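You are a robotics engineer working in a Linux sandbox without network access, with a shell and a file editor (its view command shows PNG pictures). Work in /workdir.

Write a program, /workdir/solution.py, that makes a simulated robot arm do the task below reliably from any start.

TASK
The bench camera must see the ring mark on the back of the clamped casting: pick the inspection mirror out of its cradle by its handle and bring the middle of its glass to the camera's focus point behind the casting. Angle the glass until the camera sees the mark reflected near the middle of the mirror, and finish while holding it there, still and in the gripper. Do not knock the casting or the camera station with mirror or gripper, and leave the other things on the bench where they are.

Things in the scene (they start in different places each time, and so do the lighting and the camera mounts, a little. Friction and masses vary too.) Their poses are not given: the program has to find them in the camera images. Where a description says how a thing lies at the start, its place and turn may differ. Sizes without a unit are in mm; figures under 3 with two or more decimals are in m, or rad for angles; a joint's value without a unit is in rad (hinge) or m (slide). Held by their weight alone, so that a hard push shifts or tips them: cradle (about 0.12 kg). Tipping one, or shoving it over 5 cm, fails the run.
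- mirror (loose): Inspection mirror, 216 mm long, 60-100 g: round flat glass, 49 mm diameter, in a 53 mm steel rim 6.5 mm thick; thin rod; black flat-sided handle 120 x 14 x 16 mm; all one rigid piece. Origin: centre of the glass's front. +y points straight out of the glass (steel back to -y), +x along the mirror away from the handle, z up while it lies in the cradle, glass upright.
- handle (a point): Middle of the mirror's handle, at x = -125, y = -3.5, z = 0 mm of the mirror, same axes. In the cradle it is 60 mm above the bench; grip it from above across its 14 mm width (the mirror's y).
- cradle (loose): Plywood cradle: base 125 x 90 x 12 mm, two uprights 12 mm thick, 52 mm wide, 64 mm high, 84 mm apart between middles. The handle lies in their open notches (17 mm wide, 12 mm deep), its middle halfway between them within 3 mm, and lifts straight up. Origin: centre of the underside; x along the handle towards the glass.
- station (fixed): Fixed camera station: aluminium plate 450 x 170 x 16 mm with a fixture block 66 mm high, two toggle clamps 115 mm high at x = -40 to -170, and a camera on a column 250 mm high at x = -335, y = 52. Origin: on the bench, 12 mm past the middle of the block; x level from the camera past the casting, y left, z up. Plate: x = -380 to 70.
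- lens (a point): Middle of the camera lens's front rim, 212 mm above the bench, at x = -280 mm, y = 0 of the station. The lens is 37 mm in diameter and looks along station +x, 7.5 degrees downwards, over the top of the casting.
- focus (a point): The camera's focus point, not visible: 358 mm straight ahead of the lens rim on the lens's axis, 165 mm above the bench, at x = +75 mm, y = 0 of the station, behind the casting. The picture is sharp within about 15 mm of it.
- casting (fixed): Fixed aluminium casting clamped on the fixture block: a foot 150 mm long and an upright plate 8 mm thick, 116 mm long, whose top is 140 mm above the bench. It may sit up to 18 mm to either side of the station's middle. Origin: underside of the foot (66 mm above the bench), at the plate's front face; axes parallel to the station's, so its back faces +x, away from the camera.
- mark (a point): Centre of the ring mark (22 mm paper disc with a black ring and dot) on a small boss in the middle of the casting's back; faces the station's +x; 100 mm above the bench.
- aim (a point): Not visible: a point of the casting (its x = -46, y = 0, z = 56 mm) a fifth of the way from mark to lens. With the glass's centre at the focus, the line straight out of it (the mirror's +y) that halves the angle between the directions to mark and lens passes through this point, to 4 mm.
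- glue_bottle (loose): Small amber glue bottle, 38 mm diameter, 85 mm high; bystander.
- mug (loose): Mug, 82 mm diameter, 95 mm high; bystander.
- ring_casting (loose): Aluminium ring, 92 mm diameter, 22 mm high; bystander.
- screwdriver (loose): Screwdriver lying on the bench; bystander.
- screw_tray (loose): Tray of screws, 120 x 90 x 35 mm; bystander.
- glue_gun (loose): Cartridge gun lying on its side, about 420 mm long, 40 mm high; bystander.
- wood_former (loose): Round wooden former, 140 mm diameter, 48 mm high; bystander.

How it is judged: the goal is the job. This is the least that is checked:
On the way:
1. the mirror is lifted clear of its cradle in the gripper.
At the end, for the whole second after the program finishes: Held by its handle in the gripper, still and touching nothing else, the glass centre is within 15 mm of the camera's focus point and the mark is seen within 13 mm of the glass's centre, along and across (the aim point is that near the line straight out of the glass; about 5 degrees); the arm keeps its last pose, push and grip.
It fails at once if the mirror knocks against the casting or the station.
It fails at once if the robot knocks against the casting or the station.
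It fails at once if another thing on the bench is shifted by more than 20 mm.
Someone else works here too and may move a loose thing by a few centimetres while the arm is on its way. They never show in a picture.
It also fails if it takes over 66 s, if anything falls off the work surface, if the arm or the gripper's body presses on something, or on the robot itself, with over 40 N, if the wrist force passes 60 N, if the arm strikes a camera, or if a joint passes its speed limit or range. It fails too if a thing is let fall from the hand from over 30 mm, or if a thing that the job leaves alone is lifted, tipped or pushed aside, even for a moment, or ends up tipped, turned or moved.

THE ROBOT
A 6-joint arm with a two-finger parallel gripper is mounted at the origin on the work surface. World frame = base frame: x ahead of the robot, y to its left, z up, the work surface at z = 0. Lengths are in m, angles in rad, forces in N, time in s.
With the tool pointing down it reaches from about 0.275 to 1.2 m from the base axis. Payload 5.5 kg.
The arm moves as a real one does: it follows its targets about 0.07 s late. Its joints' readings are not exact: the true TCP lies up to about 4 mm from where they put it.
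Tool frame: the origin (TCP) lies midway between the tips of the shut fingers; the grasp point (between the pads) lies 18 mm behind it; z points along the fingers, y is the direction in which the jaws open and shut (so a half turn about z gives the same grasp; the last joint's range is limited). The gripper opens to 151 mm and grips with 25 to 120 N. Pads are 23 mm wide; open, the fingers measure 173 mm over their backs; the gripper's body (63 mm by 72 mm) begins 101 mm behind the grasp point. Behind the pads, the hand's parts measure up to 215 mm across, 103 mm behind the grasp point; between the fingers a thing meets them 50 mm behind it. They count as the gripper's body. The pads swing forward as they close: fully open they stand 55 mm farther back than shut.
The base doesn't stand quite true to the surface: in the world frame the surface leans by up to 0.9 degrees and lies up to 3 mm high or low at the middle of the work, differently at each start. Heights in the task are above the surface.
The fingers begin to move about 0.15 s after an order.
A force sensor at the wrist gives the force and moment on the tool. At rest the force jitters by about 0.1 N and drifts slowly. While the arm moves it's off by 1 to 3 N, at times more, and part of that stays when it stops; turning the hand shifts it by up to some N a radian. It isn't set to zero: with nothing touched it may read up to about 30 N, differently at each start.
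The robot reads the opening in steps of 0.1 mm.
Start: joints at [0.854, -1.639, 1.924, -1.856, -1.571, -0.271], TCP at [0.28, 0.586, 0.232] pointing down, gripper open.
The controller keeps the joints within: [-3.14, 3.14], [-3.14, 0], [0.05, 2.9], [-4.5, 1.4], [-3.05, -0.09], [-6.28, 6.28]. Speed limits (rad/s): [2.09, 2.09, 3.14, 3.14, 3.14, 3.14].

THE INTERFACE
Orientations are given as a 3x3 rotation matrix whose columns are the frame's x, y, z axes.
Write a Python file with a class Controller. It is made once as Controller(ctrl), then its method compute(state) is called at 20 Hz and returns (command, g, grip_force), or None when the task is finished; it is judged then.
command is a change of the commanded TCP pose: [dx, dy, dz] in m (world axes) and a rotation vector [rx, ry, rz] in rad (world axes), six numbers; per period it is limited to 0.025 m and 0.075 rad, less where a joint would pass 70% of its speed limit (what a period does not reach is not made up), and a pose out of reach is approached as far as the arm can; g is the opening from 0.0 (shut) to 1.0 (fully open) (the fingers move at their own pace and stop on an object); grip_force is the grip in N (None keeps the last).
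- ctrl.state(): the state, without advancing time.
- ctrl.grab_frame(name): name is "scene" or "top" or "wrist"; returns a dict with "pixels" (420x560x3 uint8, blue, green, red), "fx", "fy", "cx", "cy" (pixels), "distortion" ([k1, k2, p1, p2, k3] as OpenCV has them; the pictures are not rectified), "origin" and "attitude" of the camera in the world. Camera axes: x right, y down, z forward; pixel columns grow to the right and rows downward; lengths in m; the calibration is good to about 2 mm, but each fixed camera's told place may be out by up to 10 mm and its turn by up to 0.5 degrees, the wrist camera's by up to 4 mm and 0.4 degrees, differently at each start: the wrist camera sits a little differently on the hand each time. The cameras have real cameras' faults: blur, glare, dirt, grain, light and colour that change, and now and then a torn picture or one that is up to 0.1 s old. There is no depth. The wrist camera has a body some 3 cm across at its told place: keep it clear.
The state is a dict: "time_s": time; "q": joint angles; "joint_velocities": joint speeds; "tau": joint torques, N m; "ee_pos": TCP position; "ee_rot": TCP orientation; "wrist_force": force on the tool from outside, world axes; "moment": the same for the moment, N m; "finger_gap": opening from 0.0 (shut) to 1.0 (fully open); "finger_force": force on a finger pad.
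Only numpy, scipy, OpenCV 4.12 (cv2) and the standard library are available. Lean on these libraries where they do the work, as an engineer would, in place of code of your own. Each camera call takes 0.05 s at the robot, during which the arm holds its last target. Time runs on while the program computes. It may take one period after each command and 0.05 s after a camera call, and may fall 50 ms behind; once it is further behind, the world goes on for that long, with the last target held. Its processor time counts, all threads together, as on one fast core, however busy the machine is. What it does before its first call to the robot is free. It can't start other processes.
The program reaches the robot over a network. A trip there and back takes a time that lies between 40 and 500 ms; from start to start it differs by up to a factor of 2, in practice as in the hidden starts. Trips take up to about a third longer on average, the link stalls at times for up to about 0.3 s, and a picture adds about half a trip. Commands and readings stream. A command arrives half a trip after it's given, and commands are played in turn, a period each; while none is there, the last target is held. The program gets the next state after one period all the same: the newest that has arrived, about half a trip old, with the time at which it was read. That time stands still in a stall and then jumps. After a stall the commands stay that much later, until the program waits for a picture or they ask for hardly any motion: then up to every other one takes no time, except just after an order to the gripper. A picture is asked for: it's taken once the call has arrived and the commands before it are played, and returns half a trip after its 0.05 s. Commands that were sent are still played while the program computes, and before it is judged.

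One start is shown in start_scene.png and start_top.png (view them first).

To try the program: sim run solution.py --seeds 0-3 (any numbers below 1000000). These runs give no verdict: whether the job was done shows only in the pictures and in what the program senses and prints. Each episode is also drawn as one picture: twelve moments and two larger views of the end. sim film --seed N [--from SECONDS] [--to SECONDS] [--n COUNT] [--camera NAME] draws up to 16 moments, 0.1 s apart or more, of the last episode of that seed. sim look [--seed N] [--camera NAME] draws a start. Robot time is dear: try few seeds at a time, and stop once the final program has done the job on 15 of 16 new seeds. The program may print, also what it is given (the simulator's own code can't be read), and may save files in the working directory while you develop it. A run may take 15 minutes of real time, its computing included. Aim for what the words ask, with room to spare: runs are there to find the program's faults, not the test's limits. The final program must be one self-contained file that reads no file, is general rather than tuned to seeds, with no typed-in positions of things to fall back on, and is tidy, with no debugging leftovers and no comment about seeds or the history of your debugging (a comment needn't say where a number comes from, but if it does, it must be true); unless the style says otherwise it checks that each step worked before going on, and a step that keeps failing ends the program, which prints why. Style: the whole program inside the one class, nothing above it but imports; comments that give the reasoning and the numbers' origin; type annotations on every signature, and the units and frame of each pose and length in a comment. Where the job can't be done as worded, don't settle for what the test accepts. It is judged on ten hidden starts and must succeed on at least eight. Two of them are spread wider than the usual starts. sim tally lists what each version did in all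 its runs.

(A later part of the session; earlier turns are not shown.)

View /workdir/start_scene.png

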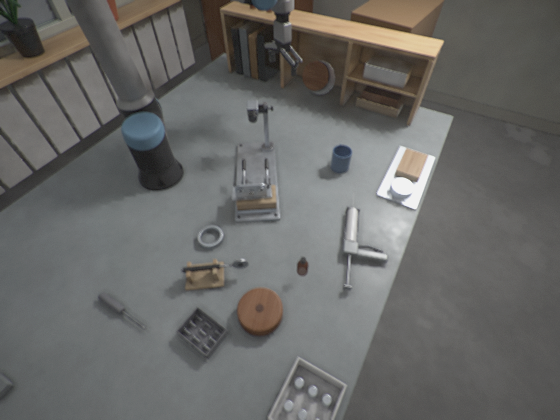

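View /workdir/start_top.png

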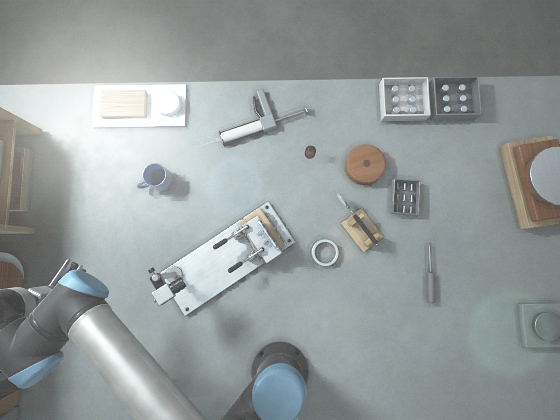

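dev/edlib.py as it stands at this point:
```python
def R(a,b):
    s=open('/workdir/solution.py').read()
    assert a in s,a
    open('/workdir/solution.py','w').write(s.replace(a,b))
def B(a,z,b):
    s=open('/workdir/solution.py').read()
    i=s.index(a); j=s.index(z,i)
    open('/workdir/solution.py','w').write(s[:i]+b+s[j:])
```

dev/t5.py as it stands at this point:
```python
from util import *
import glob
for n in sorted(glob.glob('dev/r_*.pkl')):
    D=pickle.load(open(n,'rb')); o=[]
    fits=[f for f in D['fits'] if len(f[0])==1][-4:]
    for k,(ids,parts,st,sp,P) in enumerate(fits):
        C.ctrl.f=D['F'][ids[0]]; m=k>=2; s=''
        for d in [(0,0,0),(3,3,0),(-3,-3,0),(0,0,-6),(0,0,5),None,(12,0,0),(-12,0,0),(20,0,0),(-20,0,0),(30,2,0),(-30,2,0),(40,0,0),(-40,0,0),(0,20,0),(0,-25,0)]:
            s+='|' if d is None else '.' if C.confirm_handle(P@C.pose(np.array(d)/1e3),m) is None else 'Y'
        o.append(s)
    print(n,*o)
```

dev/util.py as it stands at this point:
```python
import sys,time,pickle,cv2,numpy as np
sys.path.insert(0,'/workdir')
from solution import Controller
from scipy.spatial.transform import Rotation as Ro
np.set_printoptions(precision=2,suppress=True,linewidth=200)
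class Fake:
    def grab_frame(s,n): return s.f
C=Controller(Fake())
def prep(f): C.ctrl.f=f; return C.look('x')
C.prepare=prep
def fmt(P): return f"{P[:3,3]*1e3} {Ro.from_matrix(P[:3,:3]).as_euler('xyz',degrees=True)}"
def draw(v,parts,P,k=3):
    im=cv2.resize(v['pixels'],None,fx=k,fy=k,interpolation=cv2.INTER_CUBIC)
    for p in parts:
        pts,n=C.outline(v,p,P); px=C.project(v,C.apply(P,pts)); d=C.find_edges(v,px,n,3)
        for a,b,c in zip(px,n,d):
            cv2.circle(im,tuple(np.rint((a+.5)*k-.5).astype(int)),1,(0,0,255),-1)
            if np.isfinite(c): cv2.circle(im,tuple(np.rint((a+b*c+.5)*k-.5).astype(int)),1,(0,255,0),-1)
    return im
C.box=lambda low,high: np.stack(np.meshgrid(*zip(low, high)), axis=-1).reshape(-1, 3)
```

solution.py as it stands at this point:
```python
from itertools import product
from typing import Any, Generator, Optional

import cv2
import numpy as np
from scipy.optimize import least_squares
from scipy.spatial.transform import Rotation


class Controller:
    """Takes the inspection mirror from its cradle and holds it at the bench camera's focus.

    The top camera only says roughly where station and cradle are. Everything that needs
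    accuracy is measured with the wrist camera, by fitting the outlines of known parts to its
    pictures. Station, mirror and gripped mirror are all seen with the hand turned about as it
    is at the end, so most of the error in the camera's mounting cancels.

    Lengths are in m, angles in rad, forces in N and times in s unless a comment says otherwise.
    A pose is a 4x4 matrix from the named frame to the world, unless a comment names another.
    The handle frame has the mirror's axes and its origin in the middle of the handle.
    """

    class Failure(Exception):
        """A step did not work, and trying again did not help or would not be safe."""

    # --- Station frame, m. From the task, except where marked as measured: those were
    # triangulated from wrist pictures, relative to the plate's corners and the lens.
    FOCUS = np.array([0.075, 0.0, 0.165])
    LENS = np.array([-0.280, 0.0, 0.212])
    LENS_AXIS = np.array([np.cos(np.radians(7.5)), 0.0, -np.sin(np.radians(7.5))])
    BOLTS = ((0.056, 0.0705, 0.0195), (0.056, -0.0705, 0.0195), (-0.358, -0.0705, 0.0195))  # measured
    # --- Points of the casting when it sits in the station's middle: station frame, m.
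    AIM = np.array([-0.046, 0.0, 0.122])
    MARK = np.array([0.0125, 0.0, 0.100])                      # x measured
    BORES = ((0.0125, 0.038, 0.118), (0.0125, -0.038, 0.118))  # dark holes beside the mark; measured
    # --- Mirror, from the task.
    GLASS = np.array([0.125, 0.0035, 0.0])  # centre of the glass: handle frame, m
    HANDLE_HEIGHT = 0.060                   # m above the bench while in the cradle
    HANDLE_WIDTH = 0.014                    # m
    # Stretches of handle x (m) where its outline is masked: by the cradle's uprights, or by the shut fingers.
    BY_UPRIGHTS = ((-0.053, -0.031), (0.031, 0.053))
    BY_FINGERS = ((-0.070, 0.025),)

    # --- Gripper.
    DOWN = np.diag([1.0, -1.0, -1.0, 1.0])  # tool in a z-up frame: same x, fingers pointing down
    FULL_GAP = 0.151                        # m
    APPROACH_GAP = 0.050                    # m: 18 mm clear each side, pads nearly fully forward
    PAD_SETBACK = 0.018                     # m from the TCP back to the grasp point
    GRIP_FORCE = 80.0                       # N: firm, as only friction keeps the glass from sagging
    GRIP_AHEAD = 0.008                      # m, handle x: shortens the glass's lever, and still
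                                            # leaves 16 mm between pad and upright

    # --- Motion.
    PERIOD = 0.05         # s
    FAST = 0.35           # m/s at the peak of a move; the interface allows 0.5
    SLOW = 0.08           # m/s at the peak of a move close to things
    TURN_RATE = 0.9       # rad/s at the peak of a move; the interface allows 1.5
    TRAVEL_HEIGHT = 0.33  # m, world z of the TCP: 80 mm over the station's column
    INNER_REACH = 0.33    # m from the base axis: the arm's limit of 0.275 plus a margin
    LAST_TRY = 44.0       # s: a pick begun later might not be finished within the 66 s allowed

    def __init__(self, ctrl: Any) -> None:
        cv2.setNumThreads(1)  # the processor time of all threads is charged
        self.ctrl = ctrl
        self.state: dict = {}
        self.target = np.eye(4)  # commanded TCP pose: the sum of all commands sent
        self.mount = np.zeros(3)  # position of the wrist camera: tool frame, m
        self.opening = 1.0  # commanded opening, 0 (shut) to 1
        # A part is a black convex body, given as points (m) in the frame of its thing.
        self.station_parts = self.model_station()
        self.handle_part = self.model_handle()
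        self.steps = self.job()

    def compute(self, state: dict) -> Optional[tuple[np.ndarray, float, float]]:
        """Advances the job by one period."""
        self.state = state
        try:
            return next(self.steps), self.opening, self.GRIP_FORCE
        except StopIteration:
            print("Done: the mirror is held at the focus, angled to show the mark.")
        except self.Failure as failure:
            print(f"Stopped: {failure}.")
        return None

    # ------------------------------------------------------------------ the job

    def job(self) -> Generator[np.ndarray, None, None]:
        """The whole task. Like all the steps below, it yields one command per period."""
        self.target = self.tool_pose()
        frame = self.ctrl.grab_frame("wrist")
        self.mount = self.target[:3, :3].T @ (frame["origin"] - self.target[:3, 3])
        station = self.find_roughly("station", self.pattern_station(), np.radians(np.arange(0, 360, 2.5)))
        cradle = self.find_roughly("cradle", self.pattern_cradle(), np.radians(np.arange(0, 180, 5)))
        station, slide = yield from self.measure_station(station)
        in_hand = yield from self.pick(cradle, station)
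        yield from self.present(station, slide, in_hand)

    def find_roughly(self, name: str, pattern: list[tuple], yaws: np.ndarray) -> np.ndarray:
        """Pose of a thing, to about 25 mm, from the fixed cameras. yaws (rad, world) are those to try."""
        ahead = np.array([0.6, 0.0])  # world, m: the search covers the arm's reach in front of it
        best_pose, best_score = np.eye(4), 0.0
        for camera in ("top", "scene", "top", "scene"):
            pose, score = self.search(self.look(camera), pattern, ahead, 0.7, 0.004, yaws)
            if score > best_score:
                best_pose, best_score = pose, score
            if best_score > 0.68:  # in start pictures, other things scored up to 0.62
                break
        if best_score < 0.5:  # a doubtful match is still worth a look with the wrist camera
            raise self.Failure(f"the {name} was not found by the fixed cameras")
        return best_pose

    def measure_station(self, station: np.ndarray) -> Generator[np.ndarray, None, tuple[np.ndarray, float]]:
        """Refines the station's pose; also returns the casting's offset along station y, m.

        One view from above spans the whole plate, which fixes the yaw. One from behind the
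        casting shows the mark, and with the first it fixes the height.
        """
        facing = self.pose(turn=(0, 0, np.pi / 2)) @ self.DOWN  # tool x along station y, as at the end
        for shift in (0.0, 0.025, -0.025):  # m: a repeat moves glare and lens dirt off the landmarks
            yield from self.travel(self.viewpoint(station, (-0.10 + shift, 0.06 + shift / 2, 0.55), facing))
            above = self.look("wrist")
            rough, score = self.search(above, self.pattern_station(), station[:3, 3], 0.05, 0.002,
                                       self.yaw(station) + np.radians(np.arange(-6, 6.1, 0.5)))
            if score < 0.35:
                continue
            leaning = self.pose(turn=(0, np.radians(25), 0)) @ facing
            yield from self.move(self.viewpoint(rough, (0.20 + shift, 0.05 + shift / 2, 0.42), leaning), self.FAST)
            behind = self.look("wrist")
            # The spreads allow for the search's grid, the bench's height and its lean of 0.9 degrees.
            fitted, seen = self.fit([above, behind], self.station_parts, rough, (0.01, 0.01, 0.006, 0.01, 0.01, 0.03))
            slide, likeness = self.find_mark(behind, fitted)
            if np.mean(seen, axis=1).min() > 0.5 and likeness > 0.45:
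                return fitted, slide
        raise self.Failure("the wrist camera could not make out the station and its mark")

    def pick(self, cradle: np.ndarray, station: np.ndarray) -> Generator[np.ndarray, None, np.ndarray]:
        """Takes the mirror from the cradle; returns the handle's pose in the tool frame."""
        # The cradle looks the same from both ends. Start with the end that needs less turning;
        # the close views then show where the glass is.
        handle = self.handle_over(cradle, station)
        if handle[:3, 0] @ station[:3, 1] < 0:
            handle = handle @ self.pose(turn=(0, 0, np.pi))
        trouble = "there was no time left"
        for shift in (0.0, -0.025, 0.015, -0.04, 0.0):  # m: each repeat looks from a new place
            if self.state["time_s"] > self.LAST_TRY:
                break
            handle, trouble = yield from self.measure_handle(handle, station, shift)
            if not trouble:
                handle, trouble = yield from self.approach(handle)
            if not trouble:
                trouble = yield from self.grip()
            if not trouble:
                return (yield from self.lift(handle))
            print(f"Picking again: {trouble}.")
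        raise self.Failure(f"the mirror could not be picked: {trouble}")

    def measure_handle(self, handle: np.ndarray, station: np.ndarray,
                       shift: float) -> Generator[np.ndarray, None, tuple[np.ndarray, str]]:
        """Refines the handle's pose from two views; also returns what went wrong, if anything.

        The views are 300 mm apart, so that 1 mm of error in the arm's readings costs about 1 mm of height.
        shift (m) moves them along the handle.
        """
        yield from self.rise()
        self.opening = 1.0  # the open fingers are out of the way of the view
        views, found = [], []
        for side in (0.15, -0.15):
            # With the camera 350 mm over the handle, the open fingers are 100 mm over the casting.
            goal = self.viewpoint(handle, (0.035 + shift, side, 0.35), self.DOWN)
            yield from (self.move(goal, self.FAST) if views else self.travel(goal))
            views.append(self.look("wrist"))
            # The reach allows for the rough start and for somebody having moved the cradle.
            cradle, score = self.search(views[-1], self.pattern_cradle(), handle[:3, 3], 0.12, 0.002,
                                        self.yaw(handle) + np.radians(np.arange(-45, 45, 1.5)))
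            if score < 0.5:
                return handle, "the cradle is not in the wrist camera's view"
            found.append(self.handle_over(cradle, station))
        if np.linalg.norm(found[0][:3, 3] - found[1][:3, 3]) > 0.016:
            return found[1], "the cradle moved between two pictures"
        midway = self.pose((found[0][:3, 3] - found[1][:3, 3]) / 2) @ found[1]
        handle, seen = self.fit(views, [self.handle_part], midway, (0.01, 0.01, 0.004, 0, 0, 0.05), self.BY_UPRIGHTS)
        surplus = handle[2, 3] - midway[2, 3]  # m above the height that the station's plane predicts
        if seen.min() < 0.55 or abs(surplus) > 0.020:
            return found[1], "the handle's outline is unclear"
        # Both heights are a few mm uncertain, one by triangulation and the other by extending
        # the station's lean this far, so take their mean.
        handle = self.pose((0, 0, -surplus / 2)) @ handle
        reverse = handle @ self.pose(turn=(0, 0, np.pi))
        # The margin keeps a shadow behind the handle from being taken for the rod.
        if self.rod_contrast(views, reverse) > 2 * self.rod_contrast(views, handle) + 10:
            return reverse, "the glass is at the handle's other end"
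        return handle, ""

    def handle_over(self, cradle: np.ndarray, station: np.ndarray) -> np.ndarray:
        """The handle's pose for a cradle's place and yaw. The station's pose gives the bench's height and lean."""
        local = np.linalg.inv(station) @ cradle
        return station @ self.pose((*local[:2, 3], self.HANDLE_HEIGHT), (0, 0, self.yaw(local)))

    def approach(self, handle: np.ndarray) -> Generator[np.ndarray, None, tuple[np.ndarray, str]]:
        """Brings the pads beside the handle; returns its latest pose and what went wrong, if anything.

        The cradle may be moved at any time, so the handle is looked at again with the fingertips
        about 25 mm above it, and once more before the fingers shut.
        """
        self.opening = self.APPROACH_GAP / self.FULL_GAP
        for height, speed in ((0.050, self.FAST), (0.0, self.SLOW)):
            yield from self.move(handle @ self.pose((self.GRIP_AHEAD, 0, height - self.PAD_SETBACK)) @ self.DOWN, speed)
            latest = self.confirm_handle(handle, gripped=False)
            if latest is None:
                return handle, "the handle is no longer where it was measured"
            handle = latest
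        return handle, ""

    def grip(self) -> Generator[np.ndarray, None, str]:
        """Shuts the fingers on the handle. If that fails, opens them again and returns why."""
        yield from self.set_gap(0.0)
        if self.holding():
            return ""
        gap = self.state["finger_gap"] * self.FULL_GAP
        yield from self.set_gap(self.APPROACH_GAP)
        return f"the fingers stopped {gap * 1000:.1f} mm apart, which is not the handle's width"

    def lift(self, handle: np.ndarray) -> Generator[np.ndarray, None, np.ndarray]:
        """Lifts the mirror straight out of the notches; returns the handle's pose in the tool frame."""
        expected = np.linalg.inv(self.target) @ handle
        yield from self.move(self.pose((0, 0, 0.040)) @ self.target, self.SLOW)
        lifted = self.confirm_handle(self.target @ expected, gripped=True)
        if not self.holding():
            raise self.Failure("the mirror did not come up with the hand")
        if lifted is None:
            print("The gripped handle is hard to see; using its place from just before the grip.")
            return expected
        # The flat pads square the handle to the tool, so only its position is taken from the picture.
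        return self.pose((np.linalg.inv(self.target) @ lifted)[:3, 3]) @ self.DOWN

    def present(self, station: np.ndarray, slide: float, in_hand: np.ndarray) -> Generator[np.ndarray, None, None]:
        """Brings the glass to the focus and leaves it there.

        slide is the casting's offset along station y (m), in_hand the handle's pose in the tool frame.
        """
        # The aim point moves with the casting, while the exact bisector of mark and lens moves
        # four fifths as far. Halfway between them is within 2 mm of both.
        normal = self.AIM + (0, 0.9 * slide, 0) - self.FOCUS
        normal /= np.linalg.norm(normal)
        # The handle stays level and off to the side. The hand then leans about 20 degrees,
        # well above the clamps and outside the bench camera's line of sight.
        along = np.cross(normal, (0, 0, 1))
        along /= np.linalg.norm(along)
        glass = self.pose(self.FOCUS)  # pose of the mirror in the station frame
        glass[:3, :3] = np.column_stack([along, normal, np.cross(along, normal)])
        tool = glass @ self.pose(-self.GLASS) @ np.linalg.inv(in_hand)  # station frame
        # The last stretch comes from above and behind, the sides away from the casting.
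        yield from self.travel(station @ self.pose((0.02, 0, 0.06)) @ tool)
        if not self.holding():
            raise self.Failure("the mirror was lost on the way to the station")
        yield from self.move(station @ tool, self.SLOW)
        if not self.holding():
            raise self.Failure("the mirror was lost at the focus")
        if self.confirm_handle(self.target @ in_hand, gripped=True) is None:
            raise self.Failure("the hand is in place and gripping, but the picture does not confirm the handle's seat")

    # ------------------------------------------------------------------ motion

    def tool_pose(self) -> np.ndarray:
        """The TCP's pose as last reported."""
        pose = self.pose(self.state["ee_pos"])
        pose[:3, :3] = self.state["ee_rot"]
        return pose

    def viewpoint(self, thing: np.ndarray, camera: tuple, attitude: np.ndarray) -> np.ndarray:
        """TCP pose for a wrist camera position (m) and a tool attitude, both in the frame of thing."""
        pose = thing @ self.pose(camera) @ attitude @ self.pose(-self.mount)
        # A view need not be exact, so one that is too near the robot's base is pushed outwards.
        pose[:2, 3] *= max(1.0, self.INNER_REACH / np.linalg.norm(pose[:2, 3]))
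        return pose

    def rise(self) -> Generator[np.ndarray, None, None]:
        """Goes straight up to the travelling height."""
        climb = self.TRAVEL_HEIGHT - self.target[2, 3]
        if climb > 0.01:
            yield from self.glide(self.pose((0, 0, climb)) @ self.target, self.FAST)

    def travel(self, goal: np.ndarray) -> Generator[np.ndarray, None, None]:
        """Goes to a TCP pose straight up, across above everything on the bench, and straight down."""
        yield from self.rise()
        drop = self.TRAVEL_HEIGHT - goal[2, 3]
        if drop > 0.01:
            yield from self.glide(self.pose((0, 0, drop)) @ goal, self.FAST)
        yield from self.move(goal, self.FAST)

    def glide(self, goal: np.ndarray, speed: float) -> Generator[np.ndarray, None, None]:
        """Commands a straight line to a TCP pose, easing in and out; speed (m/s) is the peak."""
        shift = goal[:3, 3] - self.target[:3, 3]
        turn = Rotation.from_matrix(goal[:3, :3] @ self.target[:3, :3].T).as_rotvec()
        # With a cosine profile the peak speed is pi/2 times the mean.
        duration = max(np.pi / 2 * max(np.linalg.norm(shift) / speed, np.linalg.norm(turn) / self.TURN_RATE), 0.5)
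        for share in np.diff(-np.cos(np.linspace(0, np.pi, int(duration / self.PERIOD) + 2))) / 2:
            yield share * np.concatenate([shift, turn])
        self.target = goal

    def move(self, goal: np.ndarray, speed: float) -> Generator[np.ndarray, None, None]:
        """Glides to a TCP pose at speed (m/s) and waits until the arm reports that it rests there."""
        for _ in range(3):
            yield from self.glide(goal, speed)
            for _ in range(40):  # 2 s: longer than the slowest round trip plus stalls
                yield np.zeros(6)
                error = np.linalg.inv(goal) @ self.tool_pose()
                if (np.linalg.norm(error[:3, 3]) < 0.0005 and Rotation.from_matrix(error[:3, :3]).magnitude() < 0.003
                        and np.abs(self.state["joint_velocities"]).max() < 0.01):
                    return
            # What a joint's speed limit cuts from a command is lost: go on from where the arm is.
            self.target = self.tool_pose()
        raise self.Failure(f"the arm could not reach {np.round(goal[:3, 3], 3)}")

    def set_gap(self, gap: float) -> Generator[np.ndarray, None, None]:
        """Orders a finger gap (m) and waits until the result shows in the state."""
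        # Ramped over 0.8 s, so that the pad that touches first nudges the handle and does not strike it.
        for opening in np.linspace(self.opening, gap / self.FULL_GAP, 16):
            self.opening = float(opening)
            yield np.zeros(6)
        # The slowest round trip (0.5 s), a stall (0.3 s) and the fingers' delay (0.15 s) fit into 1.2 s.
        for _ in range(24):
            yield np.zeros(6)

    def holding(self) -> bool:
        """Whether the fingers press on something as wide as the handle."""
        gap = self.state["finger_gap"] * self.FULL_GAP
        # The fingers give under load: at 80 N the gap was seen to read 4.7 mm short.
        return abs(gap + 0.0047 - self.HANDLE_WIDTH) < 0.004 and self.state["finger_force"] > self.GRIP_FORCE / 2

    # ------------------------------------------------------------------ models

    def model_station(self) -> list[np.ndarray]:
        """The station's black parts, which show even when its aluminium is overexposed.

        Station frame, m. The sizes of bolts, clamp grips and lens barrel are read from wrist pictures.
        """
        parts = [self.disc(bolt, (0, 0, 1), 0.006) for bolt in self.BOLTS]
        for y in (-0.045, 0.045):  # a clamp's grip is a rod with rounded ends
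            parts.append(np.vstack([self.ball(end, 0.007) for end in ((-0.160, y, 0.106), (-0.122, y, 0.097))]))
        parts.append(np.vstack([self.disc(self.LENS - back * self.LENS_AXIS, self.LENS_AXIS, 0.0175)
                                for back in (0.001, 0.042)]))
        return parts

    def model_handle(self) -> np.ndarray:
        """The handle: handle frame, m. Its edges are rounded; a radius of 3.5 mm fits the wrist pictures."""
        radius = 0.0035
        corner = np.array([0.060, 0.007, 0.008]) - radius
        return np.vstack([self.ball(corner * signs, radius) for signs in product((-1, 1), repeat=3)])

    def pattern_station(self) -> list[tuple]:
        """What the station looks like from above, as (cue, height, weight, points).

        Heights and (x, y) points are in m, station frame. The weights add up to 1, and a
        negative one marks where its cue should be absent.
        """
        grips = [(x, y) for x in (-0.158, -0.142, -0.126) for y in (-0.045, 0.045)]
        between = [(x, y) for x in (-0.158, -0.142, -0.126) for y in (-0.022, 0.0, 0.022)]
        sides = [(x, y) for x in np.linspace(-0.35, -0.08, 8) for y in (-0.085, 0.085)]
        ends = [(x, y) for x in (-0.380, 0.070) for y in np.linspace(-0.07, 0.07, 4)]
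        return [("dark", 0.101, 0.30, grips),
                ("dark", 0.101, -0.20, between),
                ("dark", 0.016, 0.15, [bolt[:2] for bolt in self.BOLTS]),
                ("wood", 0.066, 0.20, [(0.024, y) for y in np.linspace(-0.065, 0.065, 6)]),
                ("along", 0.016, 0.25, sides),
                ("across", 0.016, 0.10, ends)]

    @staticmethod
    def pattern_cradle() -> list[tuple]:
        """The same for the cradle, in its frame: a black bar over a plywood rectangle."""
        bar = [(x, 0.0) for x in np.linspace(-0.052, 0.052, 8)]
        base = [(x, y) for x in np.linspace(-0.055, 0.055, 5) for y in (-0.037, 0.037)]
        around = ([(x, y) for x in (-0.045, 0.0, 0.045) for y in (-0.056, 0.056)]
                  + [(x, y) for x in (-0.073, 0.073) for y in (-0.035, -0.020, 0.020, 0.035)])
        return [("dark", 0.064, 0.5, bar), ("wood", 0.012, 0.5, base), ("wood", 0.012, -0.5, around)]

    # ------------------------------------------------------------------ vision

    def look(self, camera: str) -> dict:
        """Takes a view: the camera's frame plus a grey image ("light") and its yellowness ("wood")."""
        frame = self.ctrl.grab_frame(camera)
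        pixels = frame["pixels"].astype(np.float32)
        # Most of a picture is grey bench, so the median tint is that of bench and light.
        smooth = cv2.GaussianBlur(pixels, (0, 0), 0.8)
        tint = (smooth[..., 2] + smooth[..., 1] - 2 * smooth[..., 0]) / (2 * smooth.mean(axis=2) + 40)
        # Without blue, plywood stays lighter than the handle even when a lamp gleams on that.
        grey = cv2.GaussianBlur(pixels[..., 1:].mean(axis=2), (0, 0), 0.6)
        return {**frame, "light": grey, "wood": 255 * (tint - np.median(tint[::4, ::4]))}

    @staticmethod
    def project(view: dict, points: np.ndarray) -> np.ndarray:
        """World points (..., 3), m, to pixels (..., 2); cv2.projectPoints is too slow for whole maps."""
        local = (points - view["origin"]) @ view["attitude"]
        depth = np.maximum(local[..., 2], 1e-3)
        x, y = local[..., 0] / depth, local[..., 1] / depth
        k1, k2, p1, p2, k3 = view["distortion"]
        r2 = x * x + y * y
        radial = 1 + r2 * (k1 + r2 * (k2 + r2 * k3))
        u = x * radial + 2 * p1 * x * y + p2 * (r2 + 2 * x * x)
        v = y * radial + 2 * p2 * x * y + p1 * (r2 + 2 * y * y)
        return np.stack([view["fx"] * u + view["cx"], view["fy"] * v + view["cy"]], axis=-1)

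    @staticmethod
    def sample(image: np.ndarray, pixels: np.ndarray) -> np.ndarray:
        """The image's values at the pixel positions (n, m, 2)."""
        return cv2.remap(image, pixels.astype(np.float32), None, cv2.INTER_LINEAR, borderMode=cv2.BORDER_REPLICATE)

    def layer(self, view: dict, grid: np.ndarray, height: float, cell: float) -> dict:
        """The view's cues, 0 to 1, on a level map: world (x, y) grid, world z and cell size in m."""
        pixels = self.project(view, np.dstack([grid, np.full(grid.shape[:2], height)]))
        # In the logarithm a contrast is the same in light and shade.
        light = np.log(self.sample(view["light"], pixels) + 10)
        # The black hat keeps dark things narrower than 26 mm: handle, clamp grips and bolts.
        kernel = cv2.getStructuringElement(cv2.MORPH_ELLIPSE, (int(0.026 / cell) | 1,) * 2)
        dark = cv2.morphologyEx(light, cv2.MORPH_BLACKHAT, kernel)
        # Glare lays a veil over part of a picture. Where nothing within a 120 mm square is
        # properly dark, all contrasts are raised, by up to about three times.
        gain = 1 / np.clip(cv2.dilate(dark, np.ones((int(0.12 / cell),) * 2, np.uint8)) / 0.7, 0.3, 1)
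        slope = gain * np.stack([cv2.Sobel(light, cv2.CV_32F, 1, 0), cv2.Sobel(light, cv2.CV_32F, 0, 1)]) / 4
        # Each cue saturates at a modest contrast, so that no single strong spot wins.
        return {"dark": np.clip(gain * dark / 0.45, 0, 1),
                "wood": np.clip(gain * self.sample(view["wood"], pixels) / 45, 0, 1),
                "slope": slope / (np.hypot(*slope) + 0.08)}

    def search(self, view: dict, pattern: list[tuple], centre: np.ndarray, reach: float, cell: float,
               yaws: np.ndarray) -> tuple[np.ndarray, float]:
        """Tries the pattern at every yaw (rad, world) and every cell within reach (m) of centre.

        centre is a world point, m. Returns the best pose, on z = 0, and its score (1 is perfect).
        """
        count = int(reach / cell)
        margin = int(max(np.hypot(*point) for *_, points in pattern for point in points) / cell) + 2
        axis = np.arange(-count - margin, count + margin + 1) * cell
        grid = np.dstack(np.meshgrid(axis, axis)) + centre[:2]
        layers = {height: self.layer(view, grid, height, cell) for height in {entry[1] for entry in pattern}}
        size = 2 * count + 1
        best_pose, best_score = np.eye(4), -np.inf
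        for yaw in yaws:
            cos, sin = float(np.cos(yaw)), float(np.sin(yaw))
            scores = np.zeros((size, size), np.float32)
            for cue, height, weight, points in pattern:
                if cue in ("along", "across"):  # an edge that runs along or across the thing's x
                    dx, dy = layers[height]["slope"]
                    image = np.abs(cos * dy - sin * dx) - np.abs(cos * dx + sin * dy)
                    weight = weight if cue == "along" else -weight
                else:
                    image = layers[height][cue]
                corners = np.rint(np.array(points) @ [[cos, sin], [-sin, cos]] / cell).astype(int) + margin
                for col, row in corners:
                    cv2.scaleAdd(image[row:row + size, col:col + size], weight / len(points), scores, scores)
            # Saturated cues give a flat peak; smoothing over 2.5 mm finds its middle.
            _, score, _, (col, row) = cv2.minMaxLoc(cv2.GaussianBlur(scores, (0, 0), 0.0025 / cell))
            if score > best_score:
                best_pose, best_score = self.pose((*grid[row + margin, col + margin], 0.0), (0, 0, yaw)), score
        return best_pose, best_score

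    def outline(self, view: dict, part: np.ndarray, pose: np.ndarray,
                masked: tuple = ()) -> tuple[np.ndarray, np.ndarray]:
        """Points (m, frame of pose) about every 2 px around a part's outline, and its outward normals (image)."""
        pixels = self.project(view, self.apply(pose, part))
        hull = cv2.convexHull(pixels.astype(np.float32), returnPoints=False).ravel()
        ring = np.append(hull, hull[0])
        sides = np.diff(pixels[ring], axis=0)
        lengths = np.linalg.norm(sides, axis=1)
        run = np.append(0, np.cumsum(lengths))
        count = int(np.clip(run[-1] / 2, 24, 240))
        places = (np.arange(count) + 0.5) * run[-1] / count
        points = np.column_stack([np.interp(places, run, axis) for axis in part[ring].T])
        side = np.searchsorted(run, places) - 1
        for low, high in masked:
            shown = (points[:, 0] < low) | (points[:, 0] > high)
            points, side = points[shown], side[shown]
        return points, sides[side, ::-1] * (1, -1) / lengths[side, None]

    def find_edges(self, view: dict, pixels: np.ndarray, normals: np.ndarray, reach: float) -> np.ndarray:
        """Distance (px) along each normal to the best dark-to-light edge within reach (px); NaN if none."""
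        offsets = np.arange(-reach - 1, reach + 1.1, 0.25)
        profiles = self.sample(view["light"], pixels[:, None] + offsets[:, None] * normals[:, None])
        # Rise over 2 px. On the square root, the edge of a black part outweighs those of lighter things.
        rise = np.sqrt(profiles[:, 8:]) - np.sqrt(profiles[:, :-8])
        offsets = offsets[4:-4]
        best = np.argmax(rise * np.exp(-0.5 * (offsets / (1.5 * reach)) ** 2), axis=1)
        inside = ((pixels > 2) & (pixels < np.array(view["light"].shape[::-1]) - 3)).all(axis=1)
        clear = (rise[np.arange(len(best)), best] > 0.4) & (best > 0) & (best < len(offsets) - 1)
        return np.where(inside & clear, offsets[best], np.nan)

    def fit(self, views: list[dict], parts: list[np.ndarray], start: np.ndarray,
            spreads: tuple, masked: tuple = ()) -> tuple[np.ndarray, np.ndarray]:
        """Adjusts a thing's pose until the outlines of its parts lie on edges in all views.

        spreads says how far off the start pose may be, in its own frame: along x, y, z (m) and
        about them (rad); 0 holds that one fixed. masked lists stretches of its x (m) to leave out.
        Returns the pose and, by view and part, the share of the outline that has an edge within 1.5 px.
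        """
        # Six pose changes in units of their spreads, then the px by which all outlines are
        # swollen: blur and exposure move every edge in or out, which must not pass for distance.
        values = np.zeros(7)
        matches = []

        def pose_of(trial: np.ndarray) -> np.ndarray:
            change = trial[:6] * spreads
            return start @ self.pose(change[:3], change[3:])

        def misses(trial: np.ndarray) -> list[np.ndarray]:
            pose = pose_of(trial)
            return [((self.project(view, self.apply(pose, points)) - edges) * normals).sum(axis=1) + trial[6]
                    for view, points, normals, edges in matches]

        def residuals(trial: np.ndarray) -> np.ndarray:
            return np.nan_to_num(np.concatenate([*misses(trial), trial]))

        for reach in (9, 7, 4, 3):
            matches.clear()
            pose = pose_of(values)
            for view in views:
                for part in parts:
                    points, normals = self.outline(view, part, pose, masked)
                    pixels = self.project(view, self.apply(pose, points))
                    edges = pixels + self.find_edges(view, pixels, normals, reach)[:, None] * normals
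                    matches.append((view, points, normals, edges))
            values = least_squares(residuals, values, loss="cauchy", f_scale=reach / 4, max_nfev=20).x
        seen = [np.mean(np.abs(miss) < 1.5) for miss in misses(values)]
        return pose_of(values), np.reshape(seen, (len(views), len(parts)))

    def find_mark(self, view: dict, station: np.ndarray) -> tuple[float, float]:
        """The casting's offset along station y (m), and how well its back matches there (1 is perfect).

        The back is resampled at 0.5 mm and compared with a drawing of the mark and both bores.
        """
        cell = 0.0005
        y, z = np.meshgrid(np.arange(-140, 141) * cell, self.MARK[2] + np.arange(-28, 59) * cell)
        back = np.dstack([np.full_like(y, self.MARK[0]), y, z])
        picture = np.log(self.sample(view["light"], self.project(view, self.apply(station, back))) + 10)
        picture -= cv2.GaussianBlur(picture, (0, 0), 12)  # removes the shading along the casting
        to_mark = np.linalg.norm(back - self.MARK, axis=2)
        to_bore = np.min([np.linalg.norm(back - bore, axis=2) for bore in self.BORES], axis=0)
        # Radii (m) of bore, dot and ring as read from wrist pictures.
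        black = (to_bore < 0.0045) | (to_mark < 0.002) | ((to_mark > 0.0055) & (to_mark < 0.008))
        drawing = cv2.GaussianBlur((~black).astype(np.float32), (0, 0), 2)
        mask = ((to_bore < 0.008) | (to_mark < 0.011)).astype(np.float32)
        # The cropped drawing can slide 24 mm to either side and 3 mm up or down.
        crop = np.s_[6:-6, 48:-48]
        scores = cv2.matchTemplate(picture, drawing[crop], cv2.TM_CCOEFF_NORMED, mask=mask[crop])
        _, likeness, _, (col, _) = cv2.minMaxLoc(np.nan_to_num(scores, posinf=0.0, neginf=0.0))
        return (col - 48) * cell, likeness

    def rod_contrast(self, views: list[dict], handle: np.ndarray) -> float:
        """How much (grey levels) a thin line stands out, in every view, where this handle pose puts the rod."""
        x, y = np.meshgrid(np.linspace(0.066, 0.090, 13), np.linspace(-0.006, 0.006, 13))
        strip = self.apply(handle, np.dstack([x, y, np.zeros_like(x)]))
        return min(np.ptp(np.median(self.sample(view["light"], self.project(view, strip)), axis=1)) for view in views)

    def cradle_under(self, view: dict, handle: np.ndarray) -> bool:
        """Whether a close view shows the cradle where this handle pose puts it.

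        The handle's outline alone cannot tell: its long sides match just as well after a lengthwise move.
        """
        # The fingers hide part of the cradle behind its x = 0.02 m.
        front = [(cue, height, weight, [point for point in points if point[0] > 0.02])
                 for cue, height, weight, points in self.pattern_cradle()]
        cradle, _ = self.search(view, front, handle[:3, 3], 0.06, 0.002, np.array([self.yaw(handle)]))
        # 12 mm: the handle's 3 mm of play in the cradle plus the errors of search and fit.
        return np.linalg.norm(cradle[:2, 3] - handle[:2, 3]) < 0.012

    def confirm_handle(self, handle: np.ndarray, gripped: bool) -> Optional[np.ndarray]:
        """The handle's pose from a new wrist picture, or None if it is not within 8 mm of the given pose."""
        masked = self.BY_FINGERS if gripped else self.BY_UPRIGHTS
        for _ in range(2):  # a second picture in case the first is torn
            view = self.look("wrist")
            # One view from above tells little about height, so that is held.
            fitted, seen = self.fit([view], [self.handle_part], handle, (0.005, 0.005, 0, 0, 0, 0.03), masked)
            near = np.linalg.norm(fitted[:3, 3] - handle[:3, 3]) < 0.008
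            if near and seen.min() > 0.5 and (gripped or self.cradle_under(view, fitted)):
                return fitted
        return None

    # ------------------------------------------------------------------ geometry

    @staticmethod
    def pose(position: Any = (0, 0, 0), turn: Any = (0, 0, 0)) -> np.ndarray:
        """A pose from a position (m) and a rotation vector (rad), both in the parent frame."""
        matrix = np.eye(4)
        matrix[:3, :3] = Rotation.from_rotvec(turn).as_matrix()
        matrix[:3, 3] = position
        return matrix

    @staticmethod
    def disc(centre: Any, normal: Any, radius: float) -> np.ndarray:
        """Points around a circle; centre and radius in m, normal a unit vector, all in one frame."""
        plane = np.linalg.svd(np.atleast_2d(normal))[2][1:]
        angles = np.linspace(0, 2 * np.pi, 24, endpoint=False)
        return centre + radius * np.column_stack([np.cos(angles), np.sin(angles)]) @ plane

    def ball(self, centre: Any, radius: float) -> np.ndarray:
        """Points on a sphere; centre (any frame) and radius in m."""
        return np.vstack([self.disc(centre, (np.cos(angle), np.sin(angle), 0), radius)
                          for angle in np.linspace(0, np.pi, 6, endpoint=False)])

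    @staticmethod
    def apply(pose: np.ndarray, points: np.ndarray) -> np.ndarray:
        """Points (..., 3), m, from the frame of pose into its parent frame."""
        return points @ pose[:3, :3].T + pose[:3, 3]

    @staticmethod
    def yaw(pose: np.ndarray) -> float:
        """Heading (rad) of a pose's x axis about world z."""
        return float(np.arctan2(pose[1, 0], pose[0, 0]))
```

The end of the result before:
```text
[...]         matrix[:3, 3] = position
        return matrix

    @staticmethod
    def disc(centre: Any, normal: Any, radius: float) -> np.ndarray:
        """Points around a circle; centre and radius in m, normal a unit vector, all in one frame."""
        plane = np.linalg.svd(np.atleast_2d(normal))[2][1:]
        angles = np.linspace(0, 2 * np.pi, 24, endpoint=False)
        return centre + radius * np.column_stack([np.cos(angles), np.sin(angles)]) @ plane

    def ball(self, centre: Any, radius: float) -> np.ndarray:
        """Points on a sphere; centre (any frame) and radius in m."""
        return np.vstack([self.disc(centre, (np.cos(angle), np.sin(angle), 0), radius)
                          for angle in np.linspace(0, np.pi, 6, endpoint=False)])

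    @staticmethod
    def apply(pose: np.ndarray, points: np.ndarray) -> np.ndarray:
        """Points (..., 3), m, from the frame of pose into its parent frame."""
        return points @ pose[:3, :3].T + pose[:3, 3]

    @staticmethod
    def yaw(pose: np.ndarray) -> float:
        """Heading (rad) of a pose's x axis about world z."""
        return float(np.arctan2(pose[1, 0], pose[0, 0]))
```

```bash
cd /workdir; cat > dev/ed.py <<'E'
from edlib import *
R("self.cradle_under(view, fitted)","self.cradle_under(view, handle)")
R("# 12 mm: the handle's","# 13 mm: the handle's");R("handle[:2, 3]) < 0.012","handle[:2, 3]) < 0.013")
R("""    GRIP_AHEAD = 0.008                      # m, handle x: shortens the glass's lever, and still
                                            # leaves 16 mm between pad and upright""","""    GRIP_AHEAD = 0.004                      # m, handle x: shortens the glass's lever, and still
                                            # leaves 20 mm between pad and upright""")
R("scored up to 0.62","scored up to about 0.6")
R("was seen to read 4.7 mm short","reads about 4 mm short (measured)");R("gap + 0.0047","gap + 0.004")
R("The top camera only says","The fixed cameras only say")
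R("    def grip(self)","    def grip(self)")
R("""            if np.mean(seen, axis=1).min() > 0.5""","""            # A part may be hidden or out of a picture, so half of the outline per view is enough.
            if np.mean(seen, axis=1).min() > 0.5""")
R("""        if np.linalg.norm(found[0][:3, 3] - found[1][:3, 3]) > 0.016:""","""        if np.linalg.norm(found[0][:3, 3] - found[1][:3, 3]) > 0.016:  # m: more than parallax explains""")
R("        for reach in (9, 7, 4, 3):","        for reach in (9, 7, 4, 3):  # px: wide to catch the edges, then narrow to shed wrong ones")
R("""        self.target = np.eye(4)  # commanded TCP pose: the sum of all commands sent""","""        self.target = np.eye(4)  # commanded TCP pose (world, m): the sum of all commands sent""")
R("A pose is a 4x4 matrix from","A pose is a 4x4 matrix (m) from")
E
python3 dev/ed.py; export OMP_NUM_THREADS=1; python3 dev/t5.py | cut -d' ' -f1-3
cat > dev/t7.py <<'E'
from util import *
import glob
rng=np.random.default_rng(0)
for n in sorted(glob.glob('dev/r_*.pkl')):
    D=pickle.load(open(n,'rb')); ids,parts,st,sp,S=D['fits'][0]; o=[]
    s0=C.find_mark(prep(D['F'][ids[1]]),S)[0]
    for t in range(12):
        Fs=[dict(D['F'][i]) for i in ids]; f=Fs[t%2]; im=f['pixels'].astype(np.float32)
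        if t<6: r=rng.integers(60,200); im[r:]=np.roll(im[r:],rng.choice([-15,-8,-4,4,8,15]),1)
        elif t<8: im=im*.25+190+rng.normal(0,3,im.shape)
        elif t<10: im=cv2.GaussianBlur(im,(0,0),1.8)+rng.normal(0,10,im.shape)
        else:
            for g in Fs: g['origin']=g['origin']+[0,0,.01 if t%2 else -.01]
        f['pixels']=np.clip(im,0,255).astype(np.uint8); V=[prep(f) for f in Fs]
        R,sc=C.search(V[0],C.pattern_station(),S[:3,3]+rng.normal(0,.01,3),.05,.002,C.yaw(S)+np.radians(np.arange(-6,6.1,.5)+rng.normal()))
        Q,seen=C.fit(V,C.station_parts,R,sp); sl,lk=C.find_mark(V[1],Q)
        if t>=10: Q[2,3]-=.01 if t%2 else -.01
        ok=sc>.35 and seen.mean(1).min()>.5 and lk>.45
        o.append(f"{np.linalg.norm(C.apply(Q,C.FOCUS)-C.apply(S,C.FOCUS))*1e3:.0f}/{(sl-s0)*1e3:.0f}"+('' if ok else f'(rej {sc:.2f} {seen.mean(1).min():.2f} {lk:.2f})'))
    print(*o)
E
python3 dev/t7.py
```

```text
dev/r_1115663.pkl YYYYY|.......... YYYYY|..........
dev/r_141919.pkl YYYYY|.......... YYYYY|Y.........
dev/r_303938.pkl YYYYY|.......... YYYYY|Y.........
dev/r_35316.pkl YYYYY|.......... YYYYY|..........
dev/r_363345.pkl YYYYY|..Y....... YYYYY|Y.Y.......
dev/r_389862.pkl YYYYY|.......... YYYYY|Y.........
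dev/r_401622.pkl YYYYY|.Y........ YYYYY|..........
dev/r_474102.pkl YYYYY|Y......... YYYYY|..........
dev/r_482728.pkl YYYYY|.......... YYYYY|..........
dev/r_720103.pkl YYYYY|Y......... YYYYY|Y.........
0/0 1/0(rej 0.72 0.41 0.66) 30/-18(rej 0.68 0.53 0.39) 0/0 16/-8(rej 0.58 0.23 0.35) 1/0 1/0 0/0 1/0 1/-1 0/0 27/11(rej 0.68 0.36 0.46)
0/0 0/0 5/-11(rej 0.65 0.50 0.29) 1/0(rej 0.67 0.49 0.63) 1/0 1/0(rej 0.67 0.42 0.50) 0/0(rej 0.42 0.31 0.81) 2/-0(rej 0.68 0.16 0.74) 0/0 0/0 0/0 0/0
18/38(rej 0.68 0.28 0.21) 0/0 1/0 0/0(rej 0.72 0.43 0.58) 1/0 0/0 1/0 0/0 0/0 0/0 0/0 0/0
17/-32(rej 0.53 0.27 0.25) 2/1(rej 0.70 0.68 0.42) 2/1 1/0(rej 0.71 0.66 0.41) 0/0 2/-7(rej 0.70 0.38 0.40) 2/-1(rej 0.42 0.43 0.85) 1/0 2/0 1/0 0/0 0/0
18/24(rej 0.75 0.32 0.17) 2/1 3/0 2/0(rej 0.79 0.59 0.44) 1/1 2/1(rej 0.80 0.40 0.24) 1/1(rej 0.47 0.34 0.86) 2/0(rej 0.80 0.07 0.78) 0/1 2/0 0/0 0/0
1/0 2/0 2/1 1/0(rej 0.71 0.31 0.49) 16/-42(rej 0.65 0.24 0.24) 4/-6(rej 0.70 0.46 0.29) 1/0 1/0(rej 0.70 0.44 0.83) 0/0 1/0 0/0 0/0
1/0 3/1 0/1 1/1 6/1 2/-26 1/1 1/0 1/1 1/0 0/1 0/1
18/-38(rej 0.68 0.29 0.22) 2/-0(rej 0.66 0.36 0.65) 0/-0 0/-0 11/1(rej 0.68 0.55 0.44) 3/-0 0/0 0/-0 1/0 0/-0 0/-0 0/0
3/1 0/0 0/0 2/10(rej 0.75 0.60 0.26) 3/0 1/0(rej 0.74 0.36 0.69) 2/0(rej 0.50 0.43 0.88) 1/0(rej 0.74 0.27 0.86) 2/0 1/0 0/0 0/0
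19/-38(rej 0.75 0.24 0.21) 0/1 0/0 0/0 0/0 2/-25 1/0 1/1(rej 0.81 0.37 0.86) 2/0 1/0 0/0 1/1
```

```bash
cd /workdir; cat > dev/ed.py <<'E'
from edlib import *
R("likeness > 0.45:","likeness > 0.62:")
R("so half of the outline per view is enough.\n","so half of the outline per view is enough.\n            # A clear picture of the mark matches at 0.8 or more (measured).\n")
R("""            fitted, seen = self.fit([above, behind], self.station_parts, rough, (0.01, 0.01, 0.006, 0.01, 0.01, 0.03))
""","""            spreads = (0.01, 0.01, 0.006, 0.01, 0.01, 0.03)
            # The view from above goes first, as a wrong height shifts its outlines least.
            fitted, _ = self.fit([above], self.station_parts, rough, spreads)
            fitted, seen = self.fit([above, behind], self.station_parts, fitted, spreads)
""")
E
python3 dev/ed.py; sed -i 's/Q,seen=C.fit(V,C.station_parts,R,sp)/Q,seen=C.fit(V,C.station_parts,C.fit(V[:1],C.station_parts,R,sp)[0],sp)/;s/lk>.45/lk>.62/' dev/t7.py; OMP_NUM_THREADS=1 python3 dev/t7.py | sed 's/(rej[^)]*)/(rej)/g'; awk 'length>120' solution.py; sed -n 248,392p solution.py; sim film --seed 39 --from 25 --n 1 --camera scene;  sim film --seed 39 --from 25 --n 2 --camera top; python3 -c "
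import cv2,glob,os
for f in sorted(glob.glob('pics/*'),key=os.path.getmtime)[-2:]: print(f,cv2.imread(f).shape)"
```

```text
0/0 1/0(rej) 11/-27(rej) 0/0 16/-8(rej) 0/0(rej) 1/0 0/0 1/0 1/0 0/0 0/0
0/0 0/0 5/-11(rej) 1/0(rej) 13/-4(rej) 0/0(rej) 1/0(rej) 2/-0(rej) 0/0 0/0 0/0 0/0
18/38(rej) 0/0 1/0 0/0(rej) 11/-7(rej) 0/0 1/0 0/0 1/0 0/0 0/0 0/0
17/-32(rej) 2/1(rej) 2/1 1/0(rej) 0/0 2/-7(rej) 2/0(rej) 0/0 2/0 0/0 0/0 0/0
20/-6(rej) 2/1(rej) 3/0 2/0(rej) 5/3(rej) 2/1(rej) 1/1(rej) 2/0(rej) 0/1 2/0 0/0 0/0
1/0 2/0 2/1 1/1(rej) 16/-42(rej) 1/-7(rej) 1/0 1/0(rej) 0/0 1/0 0/0 0/0
0/0 3/1(rej) 0/0 0/1 6/1 2/-26(rej) 1/1 0/0 1/1 0/1 0/1 0/1
18/-34(rej) 3/-0(rej) 0/-0 0/-0 11/1(rej) 4/-0(rej) 0/0 0/-0 1/0 1/-0 0/0 0/0
11/-1(rej) 0/0 0/0 2/10(rej) 3/0 1/0(rej) 2/0(rej) 1/0(rej) 2/0 1/0 0/0 0/0
19/-37(rej) 1/1 0/0 0/0 0/0 1/-25(rej) 1/0 1/1(rej) 2/0 1/0 0/0 0/0
        normal = self.AIM + (0, 0.9 * slide, 0) - self.FOCUS
        normal /= np.linalg.norm(normal)
        # The handle stays level and off to the side. The hand then leans about 20 degrees,
        # well above the clamps and outside the bench camera's line of sight.
        along = np.cross(normal, (0, 0, 1))
        along /= np.linalg.norm(along)
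        glass = self.pose(self.FOCUS)  # pose of the mirror in the station frame
        glass[:3, :3] = np.column_stack([along, normal, np.cross(along, normal)])
        tool = glass @ self.pose(-self.GLASS) @ np.linalg.inv(in_hand)  # station frame
        # The last stretch comes from above and behind, the sides away from the casting.
        yield from self.travel(station @ self.pose((0.02, 0, 0.06)) @ tool)
        if not self.holding():
            raise self.Failure("the mirror was lost on the way to the station")
        yield from self.move(station @ tool, self.SLOW)
        if not self.holding():
            raise self.Failure("the mirror was lost at the focus")
        if self.confirm_handle(self.target @ in_hand, gripped=True) is None:
            raise self.Failure("the hand is in place and gripping, but the picture does not confirm the handle's seat")

    # ------------------------------------------------------------------ motion

    def tool_pose(self) -> np.ndarray:
        """The TCP's pose as last reported."""
        pose = self.pose(self.state["ee_pos"])
        pose[:3, :3] = self.state["ee_rot"]
        return pose

    def viewpoint(self, thing: np.ndarray, camera: tuple, attitude: np.ndarray) -> np.ndarray:
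        """TCP pose for a wrist camera position (m) and a tool attitude, both in the frame of thing."""
        pose = thing @ self.pose(camera) @ attitude @ self.pose(-self.mount)
        # A view need not be exact, so one that is too near the robot's base is pushed outwards.
        pose[:2, 3] *= max(1.0, self.INNER_REACH / np.linalg.norm(pose[:2, 3]))
        return pose

    def rise(self) -> Generator[np.ndarray, None, None]:
        """Goes straight up to the travelling height."""
        climb = self.TRAVEL_HEIGHT - self.target[2, 3]
        if climb > 0.01:
            yield from self.glide(self.pose((0, 0, climb)) @ self.target, self.FAST)

    def travel(self, goal: np.ndarray) -> Generator[np.ndarray, None, None]:
        """Goes to a TCP pose straight up, across above everything on the bench, and straight down."""
        yield from self.rise()
        drop = self.TRAVEL_HEIGHT - goal[2, 3]
        if drop > 0.01:
            yield from self.glide(self.pose((0, 0, drop)) @ goal, self.FAST)
        yield from self.move(goal, self.FAST)

    def glide(self, goal: np.ndarray, speed: float) -> Generator[np.ndarray, None, None]:
        """Commands a straight line to a TCP pose, easing in and out; speed (m/s) is the peak."""
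        shift = goal[:3, 3] - self.target[:3, 3]
        turn = Rotation.from_matrix(goal[:3, :3] @ self.target[:3, :3].T).as_rotvec()
        # With a cosine profile the peak speed is pi/2 times the mean.
        duration = max(np.pi / 2 * max(np.linalg.norm(shift) / speed, np.linalg.norm(turn) / self.TURN_RATE), 0.5)
        for share in np.diff(-np.cos(np.linspace(0, np.pi, int(duration / self.PERIOD) + 2))) / 2:
            yield share * np.concatenate([shift, turn])
        self.target = goal

    def move(self, goal: np.ndarray, speed: float) -> Generator[np.ndarray, None, None]:
        """Glides to a TCP pose at speed (m/s) and waits until the arm reports that it rests there."""
        for _ in range(3):
            yield from self.glide(goal, speed)
            for _ in range(40):  # 2 s: longer than the slowest round trip plus stalls
                yield np.zeros(6)
                error = np.linalg.inv(goal) @ self.tool_pose()
                if (np.linalg.norm(error[:3, 3]) < 0.0005 and Rotation.from_matrix(error[:3, :3]).magnitude() < 0.003
                        and np.abs(self.state["joint_velocities"]).max() < 0.01):
                    return
            # What a joint's speed limit cuts from a command is lost: go on from where the arm is.
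            self.target = self.tool_pose()
        raise self.Failure(f"the arm could not reach {np.round(goal[:3, 3], 3)}")

    def set_gap(self, gap: float) -> Generator[np.ndarray, None, None]:
        """Orders a finger gap (m) and waits until the result shows in the state."""
        # Ramped over 0.8 s, so that the pad that touches first nudges the handle and does not strike it.
        for opening in np.linspace(self.opening, gap / self.FULL_GAP, 16):
            self.opening = float(opening)
            yield np.zeros(6)
        # The slowest round trip (0.5 s), a stall (0.3 s) and the fingers' delay (0.15 s) fit into 1.2 s.
        for _ in range(24):
            yield np.zeros(6)

    def holding(self) -> bool:
        """Whether the fingers press on something as wide as the handle."""
        gap = self.state["finger_gap"] * self.FULL_GAP
        # The fingers give under load: at 80 N the gap reads about 4 mm short (measured).
        return abs(gap + 0.004 - self.HANDLE_WIDTH) < 0.004 and self.state["finger_force"] > self.GRIP_FORCE / 2

    # ------------------------------------------------------------------ models

    def model_station(self) -> list[np.ndarray]:
        """The station's black parts, which show even when its aluminium is overexposed.

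        Station frame, m. The sizes of bolts, clamp grips and lens barrel are read from wrist pictures.
        """
        parts = [self.disc(bolt, (0, 0, 1), 0.006) for bolt in self.BOLTS]
        for y in (-0.045, 0.045):  # a clamp's grip is a rod with rounded ends
            parts.append(np.vstack([self.ball(end, 0.007) for end in ((-0.160, y, 0.106), (-0.122, y, 0.097))]))
        parts.append(np.vstack([self.disc(self.LENS - back * self.LENS_AXIS, self.LENS_AXIS, 0.0175)
                                for back in (0.001, 0.042)]))
        return parts

    def model_handle(self) -> np.ndarray:
        """The handle: handle frame, m. Its edges are rounded; a radius of 3.5 mm fits the wrist pictures."""
        radius = 0.0035
        corner = np.array([0.060, 0.007, 0.008]) - radius
        return np.vstack([self.ball(corner * signs, radius) for signs in product((-1, 1), repeat=3)])

    def pattern_station(self) -> list[tuple]:
        """What the station looks like from above, as (cue, height, weight, points).

        Heights and (x, y) points are in m, station frame. The weights add up to 1, and a
        negative one marks where its cue should be absent.
        """
        grips = [(x, y) for x in (-0.158, -0.142, -0.126) for y in (-0.045, 0.045)]
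        between = [(x, y) for x in (-0.158, -0.142, -0.126) for y in (-0.022, 0.0, 0.022)]
        sides = [(x, y) for x in np.linspace(-0.35, -0.08, 8) for y in (-0.085, 0.085)]
        ends = [(x, y) for x in (-0.380, 0.070) for y in np.linspace(-0.07, 0.07, 4)]
        return [("dark", 0.101, 0.30, grips),
                ("dark", 0.101, -0.20, between),
                ("dark", 0.016, 0.15, [bolt[:2] for bolt in self.BOLTS]),
                ("wood", 0.066, 0.20, [(0.024, y) for y in np.linspace(-0.065, 0.065, 6)]),
                ("along", 0.016, 0.25, sides),
                ("across", 0.016, 0.10, ends)]

    @staticmethod
    def pattern_cradle() -> list[tuple]:
        """The same for the cradle, in its frame: a black bar over a plywood rectangle."""
        bar = [(x, 0.0) for x in np.linspace(-0.052, 0.052, 8)]
        base = [(x, y) for x in np.linspace(-0.055, 0.055, 5) for y in (-0.037, 0.037)]
        around = ([(x, y) for x in (-0.045, 0.0, 0.045) for y in (-0.056, 0.056)]
                  + [(x, y) for x in (-0.073, 0.073) for y in (-0.035, -0.020, 0.020, 0.035)])
        return [("dark", 0.064, 0.5, bar), ("wood", 0.012, 0.5, base), ("wood", 0.012, -0.5, around)]

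    # ------------------------------------------------------------------ vision

    def look(self, camera: str) -> dict:
        """Takes a view: the camera's frame plus a grey image ("light") and its yellowness ("wood")."""
        frame = self.ctrl.grab_frame(camera)
        pixels = frame["pixels"].astype(np.float32)
        # Most of a picture is grey bench, so the median tint is that of bench and light.
        smooth = cv2.GaussianBlur(pixels, (0, 0), 0.8)
        tint = (smooth[..., 2] + smooth[..., 1] - 2 * smooth[..., 0]) / (2 * smooth.mean(axis=2) + 40)
        # Without blue, plywood stays lighter than the handle even when a lamp gleams on that.
        grey = cv2.GaussianBlur(pixels[..., 1:].mean(axis=2), (0, 0), 0.6)
picture: /workdir/pics/part_0_39.png
picture: /workdir/pics/part_1_39.png
pics/part_0_39.png (450, 1200, 3)
pics/part_1_39.png (450, 1200, 3)
```

```bash
cd /workdir; sed -i 's/The weights add up to 1, and a/The positive weights add up to 1; a/' solution.py; sim run solution.py --seeds 1000-1003; sim run solution.py --seeds 1004-1007
```

View /workdir/pics/part_0_39.png

```text
seed 1000: ran (25.12 s, 0.56 s of it while the program computed)
  peaks (forces smoothed over 0.04 s; joint_speed as a share of its limit): {'wrist_N': 15.04, 'joint_speed': 0.41}
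  printed:
    Done: the mirror is held at the focus, angled to show the mark.
seed 1001: ran (26.85 s, 0.6 s of it while the program computed)
  peaks (forces smoothed over 0.04 s; joint_speed as a share of its limit): {'wrist_N': 14.23, 'joint_speed': 0.37}
  printed:
    Done: the mirror is held at the focus, angled to show the mark.
seed 1002: ran (26.05 s, 0.55 s of it while the program computed)
  peaks (forces smoothed over 0.04 s; joint_speed as a share of its limit): {'wrist_N': 13.22, 'joint_speed': 0.37}
  printed:
    Done: the mirror is held at the focus, angled to show the mark.
seed 1003: ran (25.17 s, 0.51 s of it while the program computed)
  peaks (forces smoothed over 0.04 s; joint_speed as a share of its limit): {'wrist_N': 14.23, 'joint_speed': 0.37}
  printed:
    Done: the mirror is held at the focus, angled to show the mark.
seed 1000 drawn, picture: /workdir/pics/film_19_1000.png
seed 1001 drawn, picture: /workdir/pics/film_19_1001.png
seed 1002 drawn, picture: /workdir/pics/film_19_1002.png
seed 1003 drawn, picture: /workdir/pics/film_19_1003.png
4 run
seed 1004: ran (27.07 s, 0.53 s of it while the program computed)
  peaks (forces smoothed over 0.04 s; joint_speed as a share of its limit): {'wrist_N': 17.32, 'joint_speed': 0.43}
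  printed:
    Done: the mirror is held at the focus, angled to show the mark.
seed 1005: ran (24.41 s, 0.53 s of it while the program computed)
  peaks (forces smoothed over 0.04 s; joint_speed as a share of its limit): {'wrist_N': 13.71, 'joint_speed': 0.45}
  printed:
    Done: the mirror is held at the focus, angled to show the mark.
seed 1006: ran (27.12 s, 0.57 s of it while the program computed)
  peaks (forces smoothed over 0.04 s; joint_speed as a share of its limit): {'wrist_N': 11.07, 'joint_speed': 0.49}
  printed:
    Done: the mirror is held at the focus, angled to show the mark.
seed 1007: ran (26.64 s, 0.48 s of it while the program computed)
  peaks (forces smoothed over 0.04 s; joint_speed as a share of its limit): {'wrist_N': 13.48, 'joint_speed': 0.44}
  printed:
    Done: the mirror is held at the focus, angled to show the mark.
seed 1004 drawn, picture: /workdir/pics/film_23_1004.png
seed 1005 drawn, picture: /workdir/pics/film_23_1005.png
seed 1006 drawn, picture: /workdir/pics/film_23_1006.png
seed 1007 drawn, picture: /workdir/pics/film_23_1007.png
4 run
```

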